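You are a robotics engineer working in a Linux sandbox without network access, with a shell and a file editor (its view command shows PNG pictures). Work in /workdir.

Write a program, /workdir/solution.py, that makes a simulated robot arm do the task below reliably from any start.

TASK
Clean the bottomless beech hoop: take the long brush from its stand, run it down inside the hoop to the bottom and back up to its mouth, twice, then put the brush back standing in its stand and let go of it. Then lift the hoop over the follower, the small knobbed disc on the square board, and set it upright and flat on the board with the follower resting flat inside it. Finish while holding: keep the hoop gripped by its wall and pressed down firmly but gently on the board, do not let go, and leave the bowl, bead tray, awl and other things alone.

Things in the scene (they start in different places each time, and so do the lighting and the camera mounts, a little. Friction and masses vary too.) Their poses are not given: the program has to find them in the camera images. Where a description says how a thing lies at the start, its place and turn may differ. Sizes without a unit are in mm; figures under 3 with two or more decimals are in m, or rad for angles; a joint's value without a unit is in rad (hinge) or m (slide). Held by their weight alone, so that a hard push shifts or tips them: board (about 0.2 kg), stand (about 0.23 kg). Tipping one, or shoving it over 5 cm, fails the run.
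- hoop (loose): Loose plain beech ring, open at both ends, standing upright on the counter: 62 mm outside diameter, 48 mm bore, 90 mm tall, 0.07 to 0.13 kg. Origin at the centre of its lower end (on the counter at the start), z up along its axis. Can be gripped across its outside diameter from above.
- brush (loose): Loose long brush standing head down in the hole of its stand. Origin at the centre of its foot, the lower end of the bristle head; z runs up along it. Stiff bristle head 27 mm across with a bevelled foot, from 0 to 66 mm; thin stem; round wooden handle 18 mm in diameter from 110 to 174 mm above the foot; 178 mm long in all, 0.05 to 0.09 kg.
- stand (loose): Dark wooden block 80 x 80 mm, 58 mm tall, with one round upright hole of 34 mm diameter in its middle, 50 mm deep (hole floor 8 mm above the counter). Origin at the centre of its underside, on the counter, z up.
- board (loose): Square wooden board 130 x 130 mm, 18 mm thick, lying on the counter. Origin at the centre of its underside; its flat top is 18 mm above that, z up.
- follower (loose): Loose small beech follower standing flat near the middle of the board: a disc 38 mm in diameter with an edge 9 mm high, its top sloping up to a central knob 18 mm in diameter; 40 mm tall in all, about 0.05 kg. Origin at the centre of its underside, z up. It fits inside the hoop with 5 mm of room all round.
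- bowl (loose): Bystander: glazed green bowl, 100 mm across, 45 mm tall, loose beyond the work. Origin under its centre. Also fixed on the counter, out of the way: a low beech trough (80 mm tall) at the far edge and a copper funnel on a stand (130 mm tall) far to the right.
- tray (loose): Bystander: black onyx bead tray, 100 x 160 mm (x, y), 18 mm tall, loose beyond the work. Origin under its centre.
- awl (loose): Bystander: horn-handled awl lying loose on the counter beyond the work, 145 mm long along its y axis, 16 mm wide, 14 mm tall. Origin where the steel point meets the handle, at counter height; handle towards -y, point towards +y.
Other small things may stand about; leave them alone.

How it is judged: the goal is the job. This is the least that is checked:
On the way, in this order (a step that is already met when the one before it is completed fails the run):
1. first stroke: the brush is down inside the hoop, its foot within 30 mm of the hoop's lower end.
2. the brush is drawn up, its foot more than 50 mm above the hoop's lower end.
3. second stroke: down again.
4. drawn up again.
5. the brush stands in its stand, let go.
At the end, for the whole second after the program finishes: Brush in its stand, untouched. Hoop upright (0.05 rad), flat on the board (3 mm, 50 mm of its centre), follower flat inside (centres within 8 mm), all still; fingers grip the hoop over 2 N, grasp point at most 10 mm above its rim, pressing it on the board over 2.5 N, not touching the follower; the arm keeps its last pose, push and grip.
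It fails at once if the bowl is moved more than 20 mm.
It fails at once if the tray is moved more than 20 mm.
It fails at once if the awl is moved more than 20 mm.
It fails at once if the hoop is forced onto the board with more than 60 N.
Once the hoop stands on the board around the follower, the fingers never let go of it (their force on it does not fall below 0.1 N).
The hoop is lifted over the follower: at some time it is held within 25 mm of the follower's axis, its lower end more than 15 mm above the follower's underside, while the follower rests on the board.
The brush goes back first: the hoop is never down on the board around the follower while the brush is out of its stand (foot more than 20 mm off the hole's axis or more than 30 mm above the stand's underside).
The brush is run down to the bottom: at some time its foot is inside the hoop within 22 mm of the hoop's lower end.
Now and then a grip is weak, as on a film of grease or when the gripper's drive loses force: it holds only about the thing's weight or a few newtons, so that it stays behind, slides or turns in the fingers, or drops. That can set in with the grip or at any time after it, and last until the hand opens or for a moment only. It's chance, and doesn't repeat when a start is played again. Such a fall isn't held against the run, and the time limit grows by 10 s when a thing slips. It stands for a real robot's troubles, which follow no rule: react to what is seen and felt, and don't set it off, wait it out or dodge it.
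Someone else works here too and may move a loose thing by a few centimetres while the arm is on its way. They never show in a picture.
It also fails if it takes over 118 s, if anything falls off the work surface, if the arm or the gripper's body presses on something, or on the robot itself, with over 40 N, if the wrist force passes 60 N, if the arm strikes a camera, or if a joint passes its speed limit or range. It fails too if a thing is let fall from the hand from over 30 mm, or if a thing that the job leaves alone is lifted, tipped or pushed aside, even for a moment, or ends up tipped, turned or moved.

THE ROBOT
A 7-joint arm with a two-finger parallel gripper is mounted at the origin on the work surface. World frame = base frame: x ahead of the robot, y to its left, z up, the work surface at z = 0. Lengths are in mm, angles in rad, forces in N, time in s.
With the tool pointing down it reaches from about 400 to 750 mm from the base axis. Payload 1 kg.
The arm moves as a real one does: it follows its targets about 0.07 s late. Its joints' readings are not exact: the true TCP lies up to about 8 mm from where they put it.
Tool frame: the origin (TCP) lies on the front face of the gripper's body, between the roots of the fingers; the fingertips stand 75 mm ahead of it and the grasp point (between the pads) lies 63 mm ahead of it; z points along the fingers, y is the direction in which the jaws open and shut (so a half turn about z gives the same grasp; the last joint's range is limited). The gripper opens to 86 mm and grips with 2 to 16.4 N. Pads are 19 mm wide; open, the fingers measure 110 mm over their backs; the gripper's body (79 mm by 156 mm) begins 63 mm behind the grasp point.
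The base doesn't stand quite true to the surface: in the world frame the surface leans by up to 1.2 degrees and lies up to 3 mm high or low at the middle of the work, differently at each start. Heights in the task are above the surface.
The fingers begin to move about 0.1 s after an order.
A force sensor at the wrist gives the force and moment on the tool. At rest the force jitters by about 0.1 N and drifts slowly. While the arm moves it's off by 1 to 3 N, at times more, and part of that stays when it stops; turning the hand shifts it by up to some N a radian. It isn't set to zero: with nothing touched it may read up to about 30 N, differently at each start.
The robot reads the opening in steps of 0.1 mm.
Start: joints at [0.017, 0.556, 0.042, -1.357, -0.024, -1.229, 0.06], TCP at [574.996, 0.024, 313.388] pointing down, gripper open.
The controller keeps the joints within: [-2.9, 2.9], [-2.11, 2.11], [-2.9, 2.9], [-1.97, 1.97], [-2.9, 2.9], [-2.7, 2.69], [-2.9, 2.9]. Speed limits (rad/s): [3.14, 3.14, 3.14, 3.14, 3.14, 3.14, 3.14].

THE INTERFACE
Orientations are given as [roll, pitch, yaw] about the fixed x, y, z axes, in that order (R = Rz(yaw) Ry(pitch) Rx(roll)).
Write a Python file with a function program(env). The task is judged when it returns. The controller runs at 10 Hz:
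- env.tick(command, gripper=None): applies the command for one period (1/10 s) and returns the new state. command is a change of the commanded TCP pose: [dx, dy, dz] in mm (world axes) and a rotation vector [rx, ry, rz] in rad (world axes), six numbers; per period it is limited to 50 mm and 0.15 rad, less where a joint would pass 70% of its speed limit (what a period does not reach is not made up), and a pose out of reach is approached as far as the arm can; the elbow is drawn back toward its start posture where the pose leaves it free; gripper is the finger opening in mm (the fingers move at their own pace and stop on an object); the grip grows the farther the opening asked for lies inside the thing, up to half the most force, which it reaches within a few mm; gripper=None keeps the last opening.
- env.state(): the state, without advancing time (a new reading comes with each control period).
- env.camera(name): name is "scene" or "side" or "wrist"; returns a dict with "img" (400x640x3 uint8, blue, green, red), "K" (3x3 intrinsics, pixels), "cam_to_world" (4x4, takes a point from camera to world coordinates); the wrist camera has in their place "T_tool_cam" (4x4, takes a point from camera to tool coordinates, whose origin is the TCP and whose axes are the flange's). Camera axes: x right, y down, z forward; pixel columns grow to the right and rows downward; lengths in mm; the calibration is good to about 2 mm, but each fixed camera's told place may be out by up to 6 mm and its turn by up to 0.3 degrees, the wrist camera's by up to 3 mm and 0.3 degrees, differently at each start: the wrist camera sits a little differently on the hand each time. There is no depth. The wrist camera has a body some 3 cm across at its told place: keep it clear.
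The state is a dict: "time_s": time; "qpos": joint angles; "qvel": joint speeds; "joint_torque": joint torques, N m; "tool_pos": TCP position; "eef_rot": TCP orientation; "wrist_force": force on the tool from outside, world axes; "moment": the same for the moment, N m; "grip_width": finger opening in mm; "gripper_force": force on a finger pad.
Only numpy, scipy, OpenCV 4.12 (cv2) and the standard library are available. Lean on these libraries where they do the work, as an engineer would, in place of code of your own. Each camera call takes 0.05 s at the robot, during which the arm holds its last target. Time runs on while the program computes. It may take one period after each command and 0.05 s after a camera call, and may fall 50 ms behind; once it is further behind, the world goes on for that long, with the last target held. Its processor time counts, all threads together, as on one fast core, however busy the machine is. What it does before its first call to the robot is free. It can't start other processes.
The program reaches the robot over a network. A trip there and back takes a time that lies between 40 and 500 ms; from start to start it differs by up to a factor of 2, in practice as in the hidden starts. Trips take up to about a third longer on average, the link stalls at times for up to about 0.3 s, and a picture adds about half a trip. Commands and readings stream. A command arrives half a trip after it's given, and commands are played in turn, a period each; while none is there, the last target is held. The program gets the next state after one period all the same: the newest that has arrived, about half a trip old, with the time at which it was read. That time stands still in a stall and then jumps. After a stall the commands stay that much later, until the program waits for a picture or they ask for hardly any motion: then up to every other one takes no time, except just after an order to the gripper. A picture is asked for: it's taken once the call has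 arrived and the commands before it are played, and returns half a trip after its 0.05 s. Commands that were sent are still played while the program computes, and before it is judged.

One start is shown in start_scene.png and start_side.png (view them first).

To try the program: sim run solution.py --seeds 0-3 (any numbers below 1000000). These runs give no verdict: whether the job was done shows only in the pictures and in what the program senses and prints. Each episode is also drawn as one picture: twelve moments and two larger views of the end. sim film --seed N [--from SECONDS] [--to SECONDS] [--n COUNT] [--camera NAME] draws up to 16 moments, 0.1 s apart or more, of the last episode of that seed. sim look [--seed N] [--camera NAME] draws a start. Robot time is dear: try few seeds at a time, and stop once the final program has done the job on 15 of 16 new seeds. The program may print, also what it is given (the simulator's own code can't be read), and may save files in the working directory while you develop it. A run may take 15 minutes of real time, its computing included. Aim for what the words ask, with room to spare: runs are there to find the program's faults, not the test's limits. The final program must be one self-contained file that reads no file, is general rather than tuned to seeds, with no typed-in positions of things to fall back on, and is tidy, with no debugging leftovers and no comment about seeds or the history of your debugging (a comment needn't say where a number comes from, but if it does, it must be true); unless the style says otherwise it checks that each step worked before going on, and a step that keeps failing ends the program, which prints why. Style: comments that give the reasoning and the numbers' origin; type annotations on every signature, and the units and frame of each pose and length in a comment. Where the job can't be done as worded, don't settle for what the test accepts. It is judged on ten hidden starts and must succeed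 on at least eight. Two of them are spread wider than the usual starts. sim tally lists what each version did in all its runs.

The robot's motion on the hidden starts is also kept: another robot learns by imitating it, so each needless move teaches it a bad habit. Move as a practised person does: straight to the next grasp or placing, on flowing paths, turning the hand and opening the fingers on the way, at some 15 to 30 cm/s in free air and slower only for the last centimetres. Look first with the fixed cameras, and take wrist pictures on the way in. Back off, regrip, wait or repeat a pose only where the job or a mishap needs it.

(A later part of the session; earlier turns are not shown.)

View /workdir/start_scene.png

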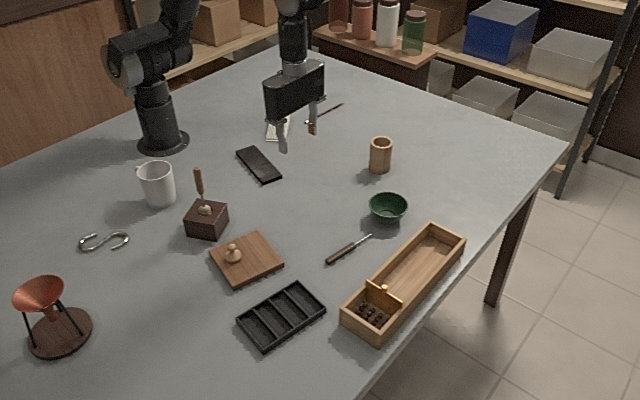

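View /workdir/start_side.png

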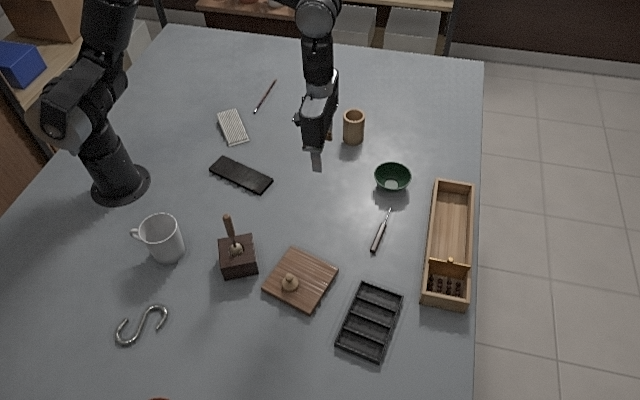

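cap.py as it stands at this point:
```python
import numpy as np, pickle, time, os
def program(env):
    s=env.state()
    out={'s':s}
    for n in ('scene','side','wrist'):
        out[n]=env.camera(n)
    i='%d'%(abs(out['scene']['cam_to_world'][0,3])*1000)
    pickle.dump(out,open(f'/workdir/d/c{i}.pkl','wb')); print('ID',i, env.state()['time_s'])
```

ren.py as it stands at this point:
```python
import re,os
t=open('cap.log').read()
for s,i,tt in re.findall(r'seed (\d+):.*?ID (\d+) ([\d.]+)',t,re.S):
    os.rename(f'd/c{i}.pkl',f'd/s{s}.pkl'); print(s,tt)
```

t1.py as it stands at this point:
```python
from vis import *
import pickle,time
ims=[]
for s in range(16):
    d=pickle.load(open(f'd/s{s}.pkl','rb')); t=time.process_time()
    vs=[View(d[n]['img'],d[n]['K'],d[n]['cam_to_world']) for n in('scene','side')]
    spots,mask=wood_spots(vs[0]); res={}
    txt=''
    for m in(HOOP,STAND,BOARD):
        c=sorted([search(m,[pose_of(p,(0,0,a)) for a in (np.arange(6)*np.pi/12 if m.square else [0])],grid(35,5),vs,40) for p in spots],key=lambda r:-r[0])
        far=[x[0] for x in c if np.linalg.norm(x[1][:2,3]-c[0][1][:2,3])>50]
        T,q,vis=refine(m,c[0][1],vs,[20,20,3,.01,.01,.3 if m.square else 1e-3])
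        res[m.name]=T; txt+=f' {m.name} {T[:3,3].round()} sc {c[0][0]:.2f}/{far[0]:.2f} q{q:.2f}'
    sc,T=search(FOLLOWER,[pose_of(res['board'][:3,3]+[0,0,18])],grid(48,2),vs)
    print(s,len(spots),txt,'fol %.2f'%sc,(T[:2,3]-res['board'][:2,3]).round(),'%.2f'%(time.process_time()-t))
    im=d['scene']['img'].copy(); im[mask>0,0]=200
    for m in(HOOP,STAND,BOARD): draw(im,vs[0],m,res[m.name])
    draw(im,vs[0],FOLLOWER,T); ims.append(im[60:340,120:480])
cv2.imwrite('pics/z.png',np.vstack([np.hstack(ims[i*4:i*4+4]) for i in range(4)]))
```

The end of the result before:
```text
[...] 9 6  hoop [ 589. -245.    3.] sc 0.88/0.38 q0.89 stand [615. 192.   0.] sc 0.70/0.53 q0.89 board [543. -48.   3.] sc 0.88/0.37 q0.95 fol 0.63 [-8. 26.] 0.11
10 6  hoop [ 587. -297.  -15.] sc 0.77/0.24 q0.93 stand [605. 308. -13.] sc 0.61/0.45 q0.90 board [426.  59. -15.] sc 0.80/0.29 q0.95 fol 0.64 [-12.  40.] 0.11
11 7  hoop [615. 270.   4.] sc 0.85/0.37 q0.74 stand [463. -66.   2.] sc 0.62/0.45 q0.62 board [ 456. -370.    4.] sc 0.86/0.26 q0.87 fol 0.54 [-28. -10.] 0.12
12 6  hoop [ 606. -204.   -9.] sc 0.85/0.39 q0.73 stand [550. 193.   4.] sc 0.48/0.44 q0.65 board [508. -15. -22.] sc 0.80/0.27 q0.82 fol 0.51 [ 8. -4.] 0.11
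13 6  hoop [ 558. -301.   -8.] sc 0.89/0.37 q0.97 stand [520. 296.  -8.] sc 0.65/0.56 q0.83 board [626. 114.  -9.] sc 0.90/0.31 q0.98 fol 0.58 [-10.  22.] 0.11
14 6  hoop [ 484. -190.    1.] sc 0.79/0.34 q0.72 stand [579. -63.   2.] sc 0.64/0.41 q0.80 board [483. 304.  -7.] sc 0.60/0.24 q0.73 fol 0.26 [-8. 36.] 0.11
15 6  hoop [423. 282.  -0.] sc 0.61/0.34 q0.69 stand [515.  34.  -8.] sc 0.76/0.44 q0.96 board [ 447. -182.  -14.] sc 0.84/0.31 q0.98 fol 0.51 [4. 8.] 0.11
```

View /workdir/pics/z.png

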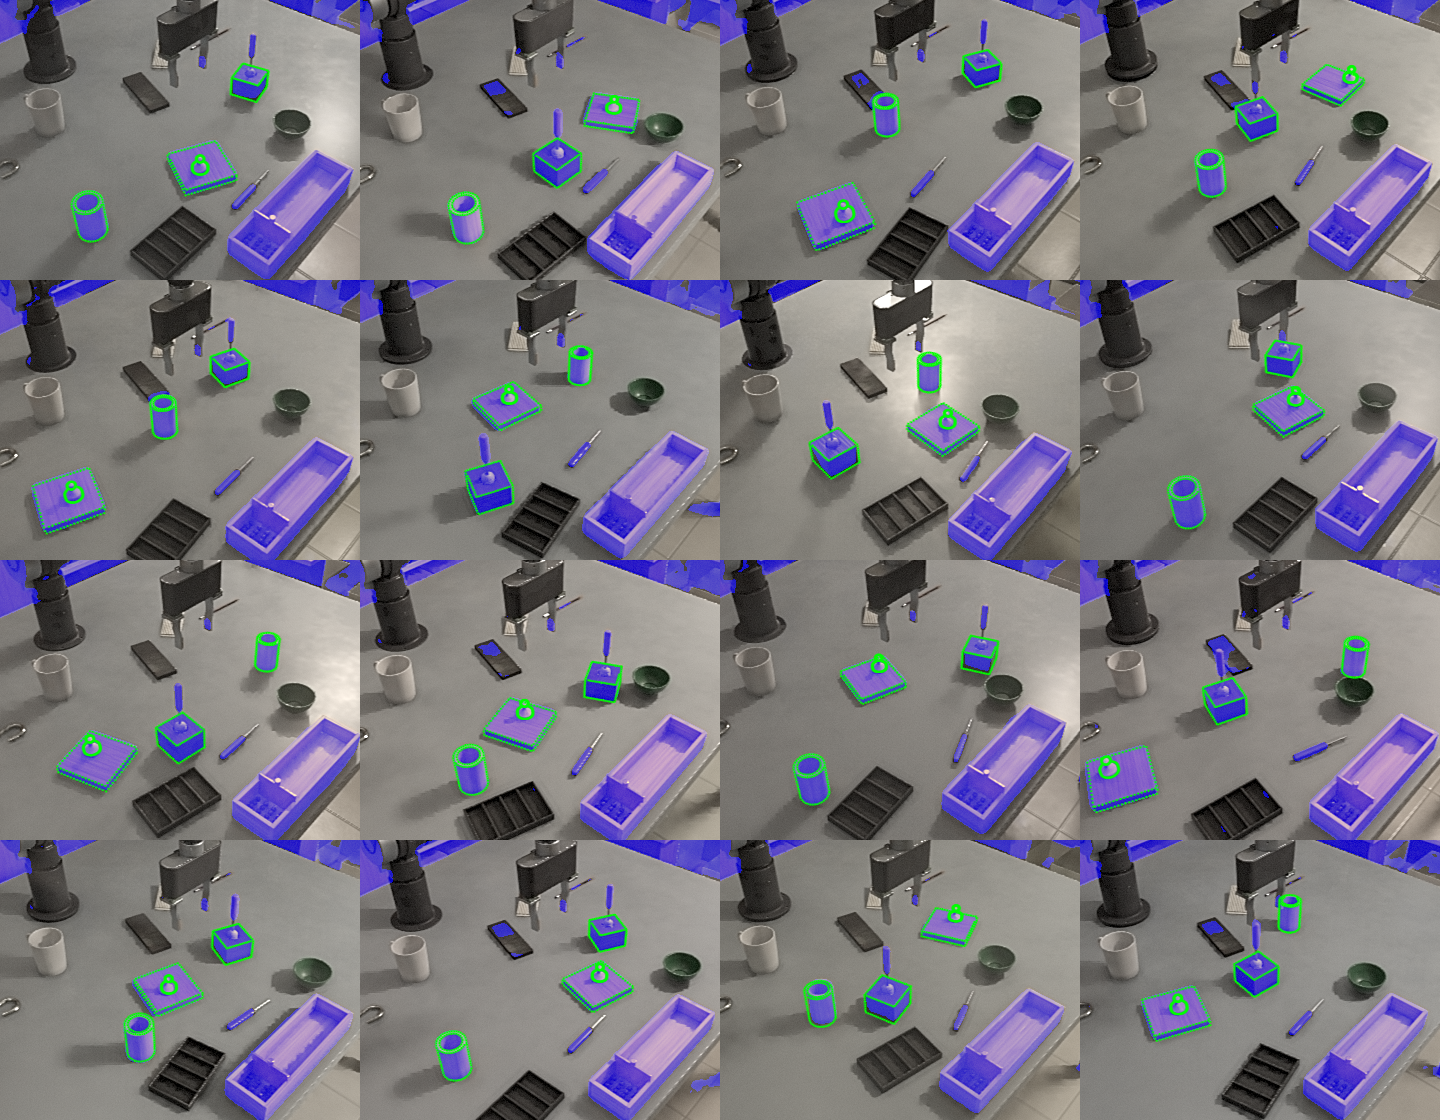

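```bash
cd /workdir; cat > mot.py <<'E'
class Arm:
    def __init__(self,env):
        self.env=env; self.state=env.state(); self.pos=np.array(self.state['tool_pos']); self.rot=self.measured()[:3,:3]
    def measured(self):
        return pose_of(self.state['tool_pos'],Rotation.from_euler('xyz',self.state['eef_rot']).as_rotvec())
    def step(self,pos,rot=None,opening=None):
        rot=self.rot if rot is None else rot
        self.state=self.env.tick(np.r_[pos-self.pos,cv2.Rodrigues(rot@self.rot.T)[0].ravel()],opening)
        self.pos,self.rot=pos,rot
    def wait(self,n,opening=None):
        for _ in range(n): self.step(self.pos,None,opening); opening=None
    def move(self,way,rot=None,opening=None,stop=None,blend=40,A=700):
        pts=[self.pos]+[np.array(p,float) for p,_ in way]; caps=[v for _,v in way]
        ln=np.linalg.norm(np.diff(pts,axis=0),axis=1)+1e-6; arc=np.r_[0,np.cumsum(ln)]
        s=np.linspace(0,arc[-1],int(arc[-1]*2)+3); pts=np.array(pts)
        path=np.c_[tuple(np.interp(s,arc,pts[:,k]) for k in range(3))]
        for i in range(1,len(pts)-1):
            r=min(blend,ln[i-1]*(.5 if i>1 else 1),ln[i]*(.5 if i<len(pts)-2 else 1))
            m=np.abs(s-arc[i])<r; u=((s[m]-arc[i])/r/2+.5)[:,None]
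            a=pts[i]+(pts[i-1]-pts[i])*r/ln[i-1]; b=pts[i]+(pts[i+1]-pts[i])*r/ln[i]
            path[m]=(1-u)**2*a+2*u*(1-u)*pts[i]+u*u*b
        d=np.diff(path,axis=0); ds=np.linalg.norm(d,axis=1)+1e-9; t=d/ds[:,None]
        bend=np.r_[0,np.linalg.norm(np.diff(t,axis=0),axis=1)/ds[1:],0]+1e-9
        v2=np.minimum(np.array(caps,float)[np.clip(np.searchsorted(arc,s)-1,0,len(caps)-1)]**2,A/bend); v2[[0,-1]]=0
        L=2*A*np.r_[0,np.cumsum(ds)]
        v2=np.minimum(np.minimum.accumulate(v2-L)+L,np.minimum.accumulate((v2+L)[::-1])[::-1]-L)
        v=np.sqrt(np.maximum(v2,0)); T=np.r_[0,np.cumsum(2*ds/(v[1:]+v[:-1]+1e-9))]
        n=max(1,int(np.ceil(T[-1]/.1))); r0=self.rot
        turn=np.zeros(3) if rot is None else cv2.Rodrigues(rot@r0.T)[0].ravel()
        for i in range(1,n+1):
            u=i/n; p=np.array([np.interp(u*T[-1],T,path[:,k]) for k in range(3)])
            self.step(p,cv2.Rodrigues(turn*u*u*(3-2*u))[0]@r0,opening if i==1 else None)
            if stop and stop(): return False
        return True
E
cat > log.py <<'E'
import pickle
class Log:
    def __init__(s,env): s.env=env; s.ticks=[]; s.pics=[]; s.notes=[]; s.cmd=np.zeros(6)
    def state(s): return s.env.state()
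    def tick(s,c,gripper=None):
        st=s.env.tick(c,gripper); s.cmd=s.cmd+c; s.ticks.append((s.cmd,gripper,st)); return st
    def camera(s,n):
        c=s.env.camera(n); s.pics.append((n,c,s.env.state(),len(s.ticks))); return c
    def save(s):
        c=[p for p in s.pics if p[0]=='scene'][0][1]
        i='%d'%(abs(c['cam_to_world'][0,3])*1000)
        pickle.dump(dict(ticks=s.ticks,pics=s.pics,notes=s.notes),open(f'/workdir/d/c{i}.pkl','wb')); print('ID',i)
E
cat > e1.py <<'E'
DOWN=np.diag([1.,-1,-1]); Z=np.array([0,0,1.])
def program(env):
    env=Log(env)
    try: run(env)
    finally: env.save()
def run(env):
    arm=Arm(env)
    def fixed(n):
        c=env.camera(n); return View(c['img'],c['K'],c['cam_to_world'])
    def wrist():
        arm.wait(1)
        c=env.camera('wrist'); arm.state=env.state(); T=arm.measured(); print('t %.1f'%arm.state['time_s'],'meas-cmd',(T[:3,3]-arm.pos).round(2)); arm.pos=T[:3,3].copy()
        env.camera('scene')
        return View(c['img'],c['K'],T@c['T_tool_cam'])
    def loc(m,T,v,reach=50,hs=(-12,0,12)):
        sc,T=search(m,[T],grid(reach,2.5,hs),[v])
        T2,q,vis=refine(m,T,[v],[20,20,20,.015,.015,.3 if m.square else 1e-3],reaches=(6,4,2,2))
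        print(m.name,'sc %.2f q %.2f vis %.2f'%(sc,q,vis),T2[:3,3].round(1),T2[:3,2].round(3)); return T2
    vs=[fixed('scene'),fixed('side')]
    spots,_=wood_spots(vs[0]); P={}
    for m in(BOARD,HOOP,STAND):
        c=max([search(m,[pose_of(p,(0,0,a)) for a in (np.arange(6)*np.pi/12 if m.square else [0])],grid(35,5),vs,40) for p in spots],key=lambda r:r[0])
        P[m.name]=refine(m,c[1],vs,[20,20,.1,.001,.001,.3 if m.square else 1e-3])[0]; spots=[p for p in spots if np.linalg.norm(p-c[1][:3,3])>70]
    _,P['follower']=search(FOLLOWER,[pose_of(P['board'][:3,3]+[0,0,18])],grid(48,2),vs)
    print({k:v[:3,3].round() for k,v in P.items()})
    arm.move([(P['stand'][:3,3]+Z*295,250)],DOWN,50)
    v=wrist(); S=loc(STAND,P['stand'],v); s=S[:3,3]
    g=apply(S,[0,0,8+130])+63*Z
    arm.move([(g+Z*50,150),(g,100)]); wrist(); arm.wait(10,0); wrist()
    h=P['hoop'][:3,3]
    up=Z*(193+120)
    arm.move([(s+up,200),(h+up,250)]); v=wrist(); H=loc(HOOP,P['hoop'],v); h=apply(H,[0,0,60])-60*Z
    arm.move([(h+Z*(193+95),100),(h+Z*(193+8),100)],blend=10); wrist()
    arm.move([(h+Z*(193+85),150)]);arm.move([(h+Z*(193+8),150)])
    arm.move([(h+up+Z*20,200),(s+up+Z*20,250),(g+Z*70,200)],blend=25); v=wrist(); S2=loc(STAND,S,v)
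    g=g+(apply(S2,[0,0,58])-apply(S,[0,0,58]))*[1,1,0]
    arm.move([(g+Z*55,60),(g+Z*5,60),(g-Z*3,8)],blend=5); arm.wait(6); wrist(); arm.wait(6,50)
    arm.move([(g+Z*105,200),(h+Z*(g[2]+105),250),(h+Z*220,200)],opening=86,blend=30); v=wrist(); H=loc(HOOP,H,v)
    g=apply(H,[0,0,70])+63*Z
    arm.move([(g+Z*45,150),(g,100)]); wrist(); arm.wait(10,0); wrist()
    f=P['follower'][:3,3]; top=Z*(133+215)
    side=np.array([0,np.sign(h[1]-f[1]),0])
    arm.move([(H[:3,3]+top,200),(f+top+side*70,250),(f+side*70+Z*(133+60),200)]); v=wrist()
    B=loc(BOARD,P['board'],v); F=loc(FOLLOWER,pose_of(apply(B,[0,0,18])),v,50,(0,))
    f=v.on_level(v.project(apply(F,[0,0,9])),apply(B,[0,0,27])[2])[0]-9*Z
    arm.move([(f+Z*(133+60),150)]); wrist()
    arm.move([(f+Z*(133+6),60)]); arm.wait(6); f0=arm.state['wrist_force'][2]
    arm.move([(f+Z*(133-10),3)],stop=lambda:arm.state['wrist_force'][2]-f0>9); arm.wait(15); wrist()
E
cat > ren.py <<'E'
import re,os,sys
t=open('run.log').read()
for blk in re.split(r'(?m)^(?=seed \d+:)',t):
    m=re.match(r'seed (\d+):.*?ID (\d+)',blk,re.S)
    if m: os.rename(f'd/c{m[2]}.pkl',f'd/{sys.argv[1]}{m[1]}.pkl')
E
cat vis.py mot.py log.py e1.py > dev.py; time sim run dev.py --seeds 0-3 | tee run.log; python3 ren.py a
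```

```text
seed 0: ran (50.57 s, 0.25 s of it while the program computed)
  peaks (forces smoothed over 0.04 s; joint_speed as a share of its limit): {'wrist_N': 10.47, 'joint_speed': 0.17}
  printed:
    {'board': array([619., -16.,  -0.]), 'hoop': array([ 565., -313.,   -0.]), 'stand': array([514., 326.,   0.]), 'follower': array([625., -28.,  18.])}
    t 3.2 meas-cmd [ 2.79 -1.61  3.37]
    stand sc 0.77 q 0.90 vis 1.00 [521.  314.2   1.2] [ 0.015 -0.013  1.   ]
    t 5.3 meas-cmd [ 0.88 -1.34 -1.01]
    t 7.3 meas-cmd [-0.79  1.78  0.9 ]
    t 11.8 meas-cmd [-0.08  1.    0.38]
    hoop sc 0.65 q 0.78 vis 1.00 [ 565.6 -302.8  -12.2] [ 0.004 -0.022  1.   ]
    t 14.2 meas-cmd [-0.22 -0.73 -1.61]
    t 20.8 meas-cmd [0.82 0.23 1.85]
    stand sc 0.76 q 0.87 vis 1.00 [520.6 313.8   1.5] [ 0.014 -0.017  1.   ]
    t 24.9 meas-cmd [ 0.85 -0.56  2.1 ]
    t 30.6 meas-cmd [-0.71  0.54 -2.74]
    hoop sc 0.85 q 0.84 vis 1.00 [ 564.2 -305.2   -9.4] [ 0.006 -0.023  1.   ]
    t 32.6 meas-cmd [-1.43 -0.09 -1.72]
    t 34.6 meas-cmd [ 1.35 -0.65  1.87]
    t 38.7 meas-cmd [0.11 0.46 0.58]
    board sc 0.73 q 0.83 vis 1.00 [624.4 -14.1  -5.7] [-0.017 -0.02   1.   ]
    follower sc 0.71 q 0.82 vis 1.00 [629.7 -32.9   5.7] [-0.005 -0.014  1.   ]
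    t 40.5 meas-cmd [-0.89  0.32 -1.2 ]
    t 48.7 meas-cmd [ 1.51 -0.91  3.38]
    ID 1180721
seed 1: ran (43.24 s, 0.22 s of it while the program computed)
  peaks (forces smoothed over 0.04 s; joint_speed as a share of its limit): {'wrist_N': 7.23, 'joint_speed': 0.15}
  printed:
    {'board': array([596., 238.,  -0.]), 'hoop': array([ 595., -293.,   -0.]), 'stand': array([621., -29.,  -0.]), 'follower': array([594., 242.,  18.])}
    t 1.7 meas-cmd [ 0.17 -0.86  0.88]
    stand sc 0.59 q 0.82 vis 1.00 [616.4 -14.5  -4.8] [ 0.033 -0.006  0.999]
    t 3.5 meas-cmd [-0.18 -0.27 -1.15]
    t 5.2 meas-cmd [-0.06  0.2  -0.05]
    t 8.0 meas-cmd [0.45 0.79 1.21]
    hoop sc 0.72 q 0.75 vis 1.00 [ 591.4 -277.5  -12. ] [ 0.023 -0.011  1.   ]
    t 10.2 meas-cmd [-0.41 -0.64 -1.42]
    t 15.0 meas-cmd [ 0.28 -0.23  1.87]
    stand sc 0.69 q 0.86 vis 1.00 [616.2 -14.8  -5. ] [ 0.037 -0.01   0.999]
    t 18.6 meas-cmd [ 0.91 -0.73  1.49]
    t 22.4 meas-cmd [-0.57  0.   -2.04]
    hoop sc 0.80 q 0.83 vis 1.00 [ 590.1 -280.4   -8.6] [ 0.026 -0.008  1.   ]
    t 24.0 meas-cmd [-0.42  1.44 -1.25]
    t 25.7 meas-cmd [-0.61 -1.39  0.09]
    t 30.6 meas-cmd [1.24 1.19 1.61]
    board sc 0.88 q 0.89 vis 1.00 [588.2 253.7  -7.6] [ 0.03  -0.02   0.999]
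    follower sc 0.73 q 0.84 vis 1.00 [585.4 251.5   9.5] [0.004 0.015 1.   ]
    t 32.0 meas-cmd [-0.83 -0.37 -1.13]
    t 41.6 meas-cmd [ 0.01 -0.26  0.21]
    ID 1197659
seed 2: ran (42.88 s, 0.27 s of it while the program computed)
  peaks (forces smoothed over 0.04 s; joint_speed as a share of its limit): {'wrist_N': 10.95, 'joint_speed': 0.25}
  printed:
    {'board': array([ 589., -267.,    0.]), 'hoop': array([469.,  24.,   0.]), 'stand': array([519., 378.,   0.]), 'follower': array([ 621., -261.,   18.])}
    t 3.0 meas-cmd [ 2.81 -1.76  3.53]
    stand sc 0.69 q 0.86 vis 1.00 [515.5 369.   -5.9] [0.023 0.029 0.999]
    t 4.8 meas-cmd [ 0.11  0.52 -0.86]
    t 6.5 meas-cmd [-0.3  -0.08  0.28]
    t 9.6 meas-cmd [0.64 1.1  1.47]
    hoop sc 0.67 q 0.78 vis 1.00 [463.5  27.1 -12.3] [ 0.004 -0.014  1.   ]
    t 11.9 meas-cmd [-0.52 -1.05 -1.87]
    t 17.2 meas-cmd [0.38 0.72 0.89]
    stand sc 0.72 q 0.87 vis 1.00 [512.9 369.8  -5.9] [0.062 0.012 0.998]
    t 20.8 meas-cmd [ 0.89 -0.64  1.77]
    t 24.9 meas-cmd [-0.25 -0.03 -0.39]
    hoop sc 0.80 q 0.80 vis 1.00 [463.7  25.7  -9.7] [ 0.002 -0.011  1.   ]
    t 26.6 meas-cmd [-0.92  0.05 -2.41]
    t 28.3 meas-cmd [-0.18  0.01  0.11]
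    t 32.6 meas-cmd [1.42 2.23 0.49]
    board sc 0.42 q 0.53 vis 1.00 [ 580.8 -265.4  -17.9] [-0.001  0.012  1.   ]
    follower sc 0.55 q 0.68 vis 1.00 [ 609.5 -260.6    4.5] [-0.042 -0.014  0.999]
    t 34.2 meas-cmd [-1.22 -1.88 -0.66]
    t 41.2 meas-cmd [ 1.16 -1.21  3.96]
    ID 1196044
seed 3: stopped at 16.65 s: the force at the wrist passed 60 N (16.65 s, 0.25 s of it while the program computed)
  peaks (forces smoothed over 0.04 s; joint_speed as a share of its limit): {'wrist_N': 60.49, 'joint_speed': 0.21}; upsets: ['hoop was moved 25 mm at 2.9 s']
  printed:
    {'board': array([536., 313.,   0.]), 'hoop': array([ 554., -189.,   -0.]), 'stand': array([490.,  34.,  -0.]), 'follower': array([566., 357.,  18.])}
    t 1.9 meas-cmd [ 2.7  -1.34  3.66]
    stand sc 0.65 q 0.74 vis 1.00 [483.3  46.2  -8.8] [-0.008  0.007  1.   ]
    t 3.9 meas-cmd [ 0.07  0.31 -1.16]
    t 5.6 meas-cmd [0.23 0.02 0.7 ]
    t 8.3 meas-cmd [-0.02  1.22  0.22]
    hoop sc 0.87 q 0.89 vis 1.00 [ 537.2 -153.8  -14.4] [-0.014 -0.015  1.   ]
    t 10.7 meas-cmd [-0.59 -1.27 -1.01]
    t 15.4 meas-cmd [0.85 0.48 1.92]
    stand sc 0.65 q 0.75 vis 1.00 [481.6  45.4 -10.5] [0.002 0.011 1.   ]
    ID 1181465
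seed 0 drawn, picture: /workdir/pics/film_22_0.png
seed 1 drawn, picture: /workdir/pics/film_22_1.png
seed 2 drawn, picture: /workdir/pics/film_22_2.png
seed 3 drawn, picture: /workdir/pics/film_22_3.png
4 run

real	0m49.971s
user	0m0.022s
sys	0m0.011s
```

View /workdir/pics/film_22_3.png

```bash
cd /workdir; cat > mont.py <<'E'
import pickle,sys,cv2,numpy as np
d=pickle.load(open(f'd/{sys.argv[1]}.pkl','rb')); cam=sys.argv[2] if len(sys.argv)>2 else 'wrist'
ims=[]
for n,c,st,k in d['pics']:
    if n==cam:
        im=c['img'].copy(); cv2.putText(im,'%.1f'%st['time_s'],(5,20),0,.7,(0,255,255),2); ims.append(im)
while len(ims)%3: ims.append(ims[0]*0)
cv2.imwrite('pics/z.png',np.vstack([np.hstack(ims[i:i+3]) for i in range(0,len(ims),3)]))
E
python3 mont.py a0; python3 -c "import matplotlib" ; ls d
```

View /workdir/pics/z.png

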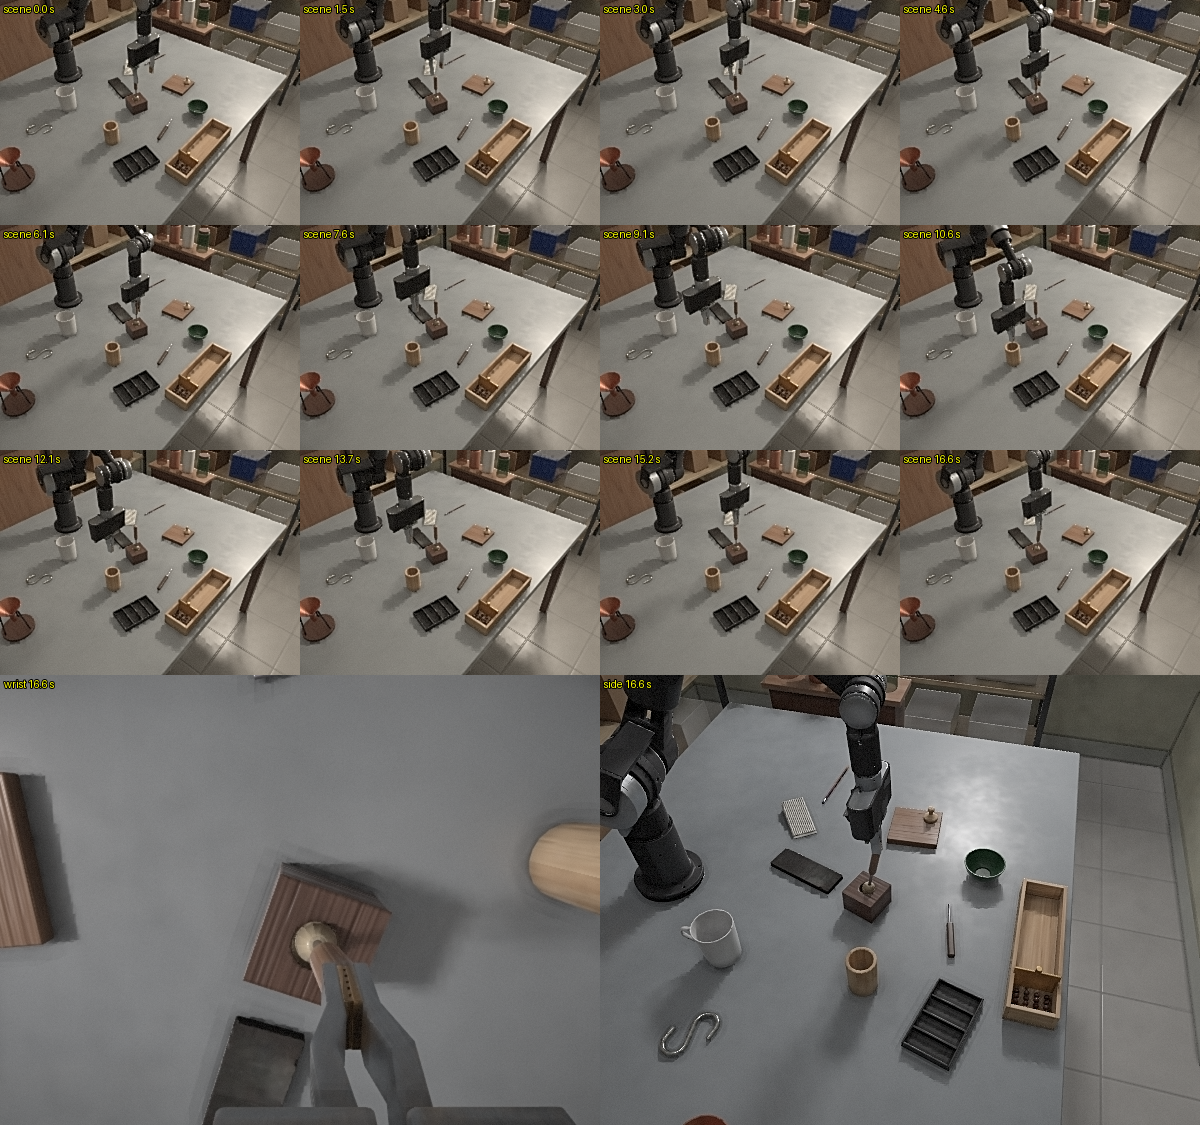

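```text
a0.pkl
a1.pkl
a2.pkl
a3.pkl
s0.pkl
s1.pkl
s10.pkl
s11.pkl
s12.pkl
s13.pkl
s14.pkl
s15.pkl
s2.pkl
s3.pkl
s4.pkl
s5.pkl
s6.pkl
s7.pkl
s8.pkl
s9.pkl
Traceback (most recent call last):
  File "<string>", line 1, in <module>
    import matplotlib
ModuleNotFoundError: No module named 'matplotlib'
```

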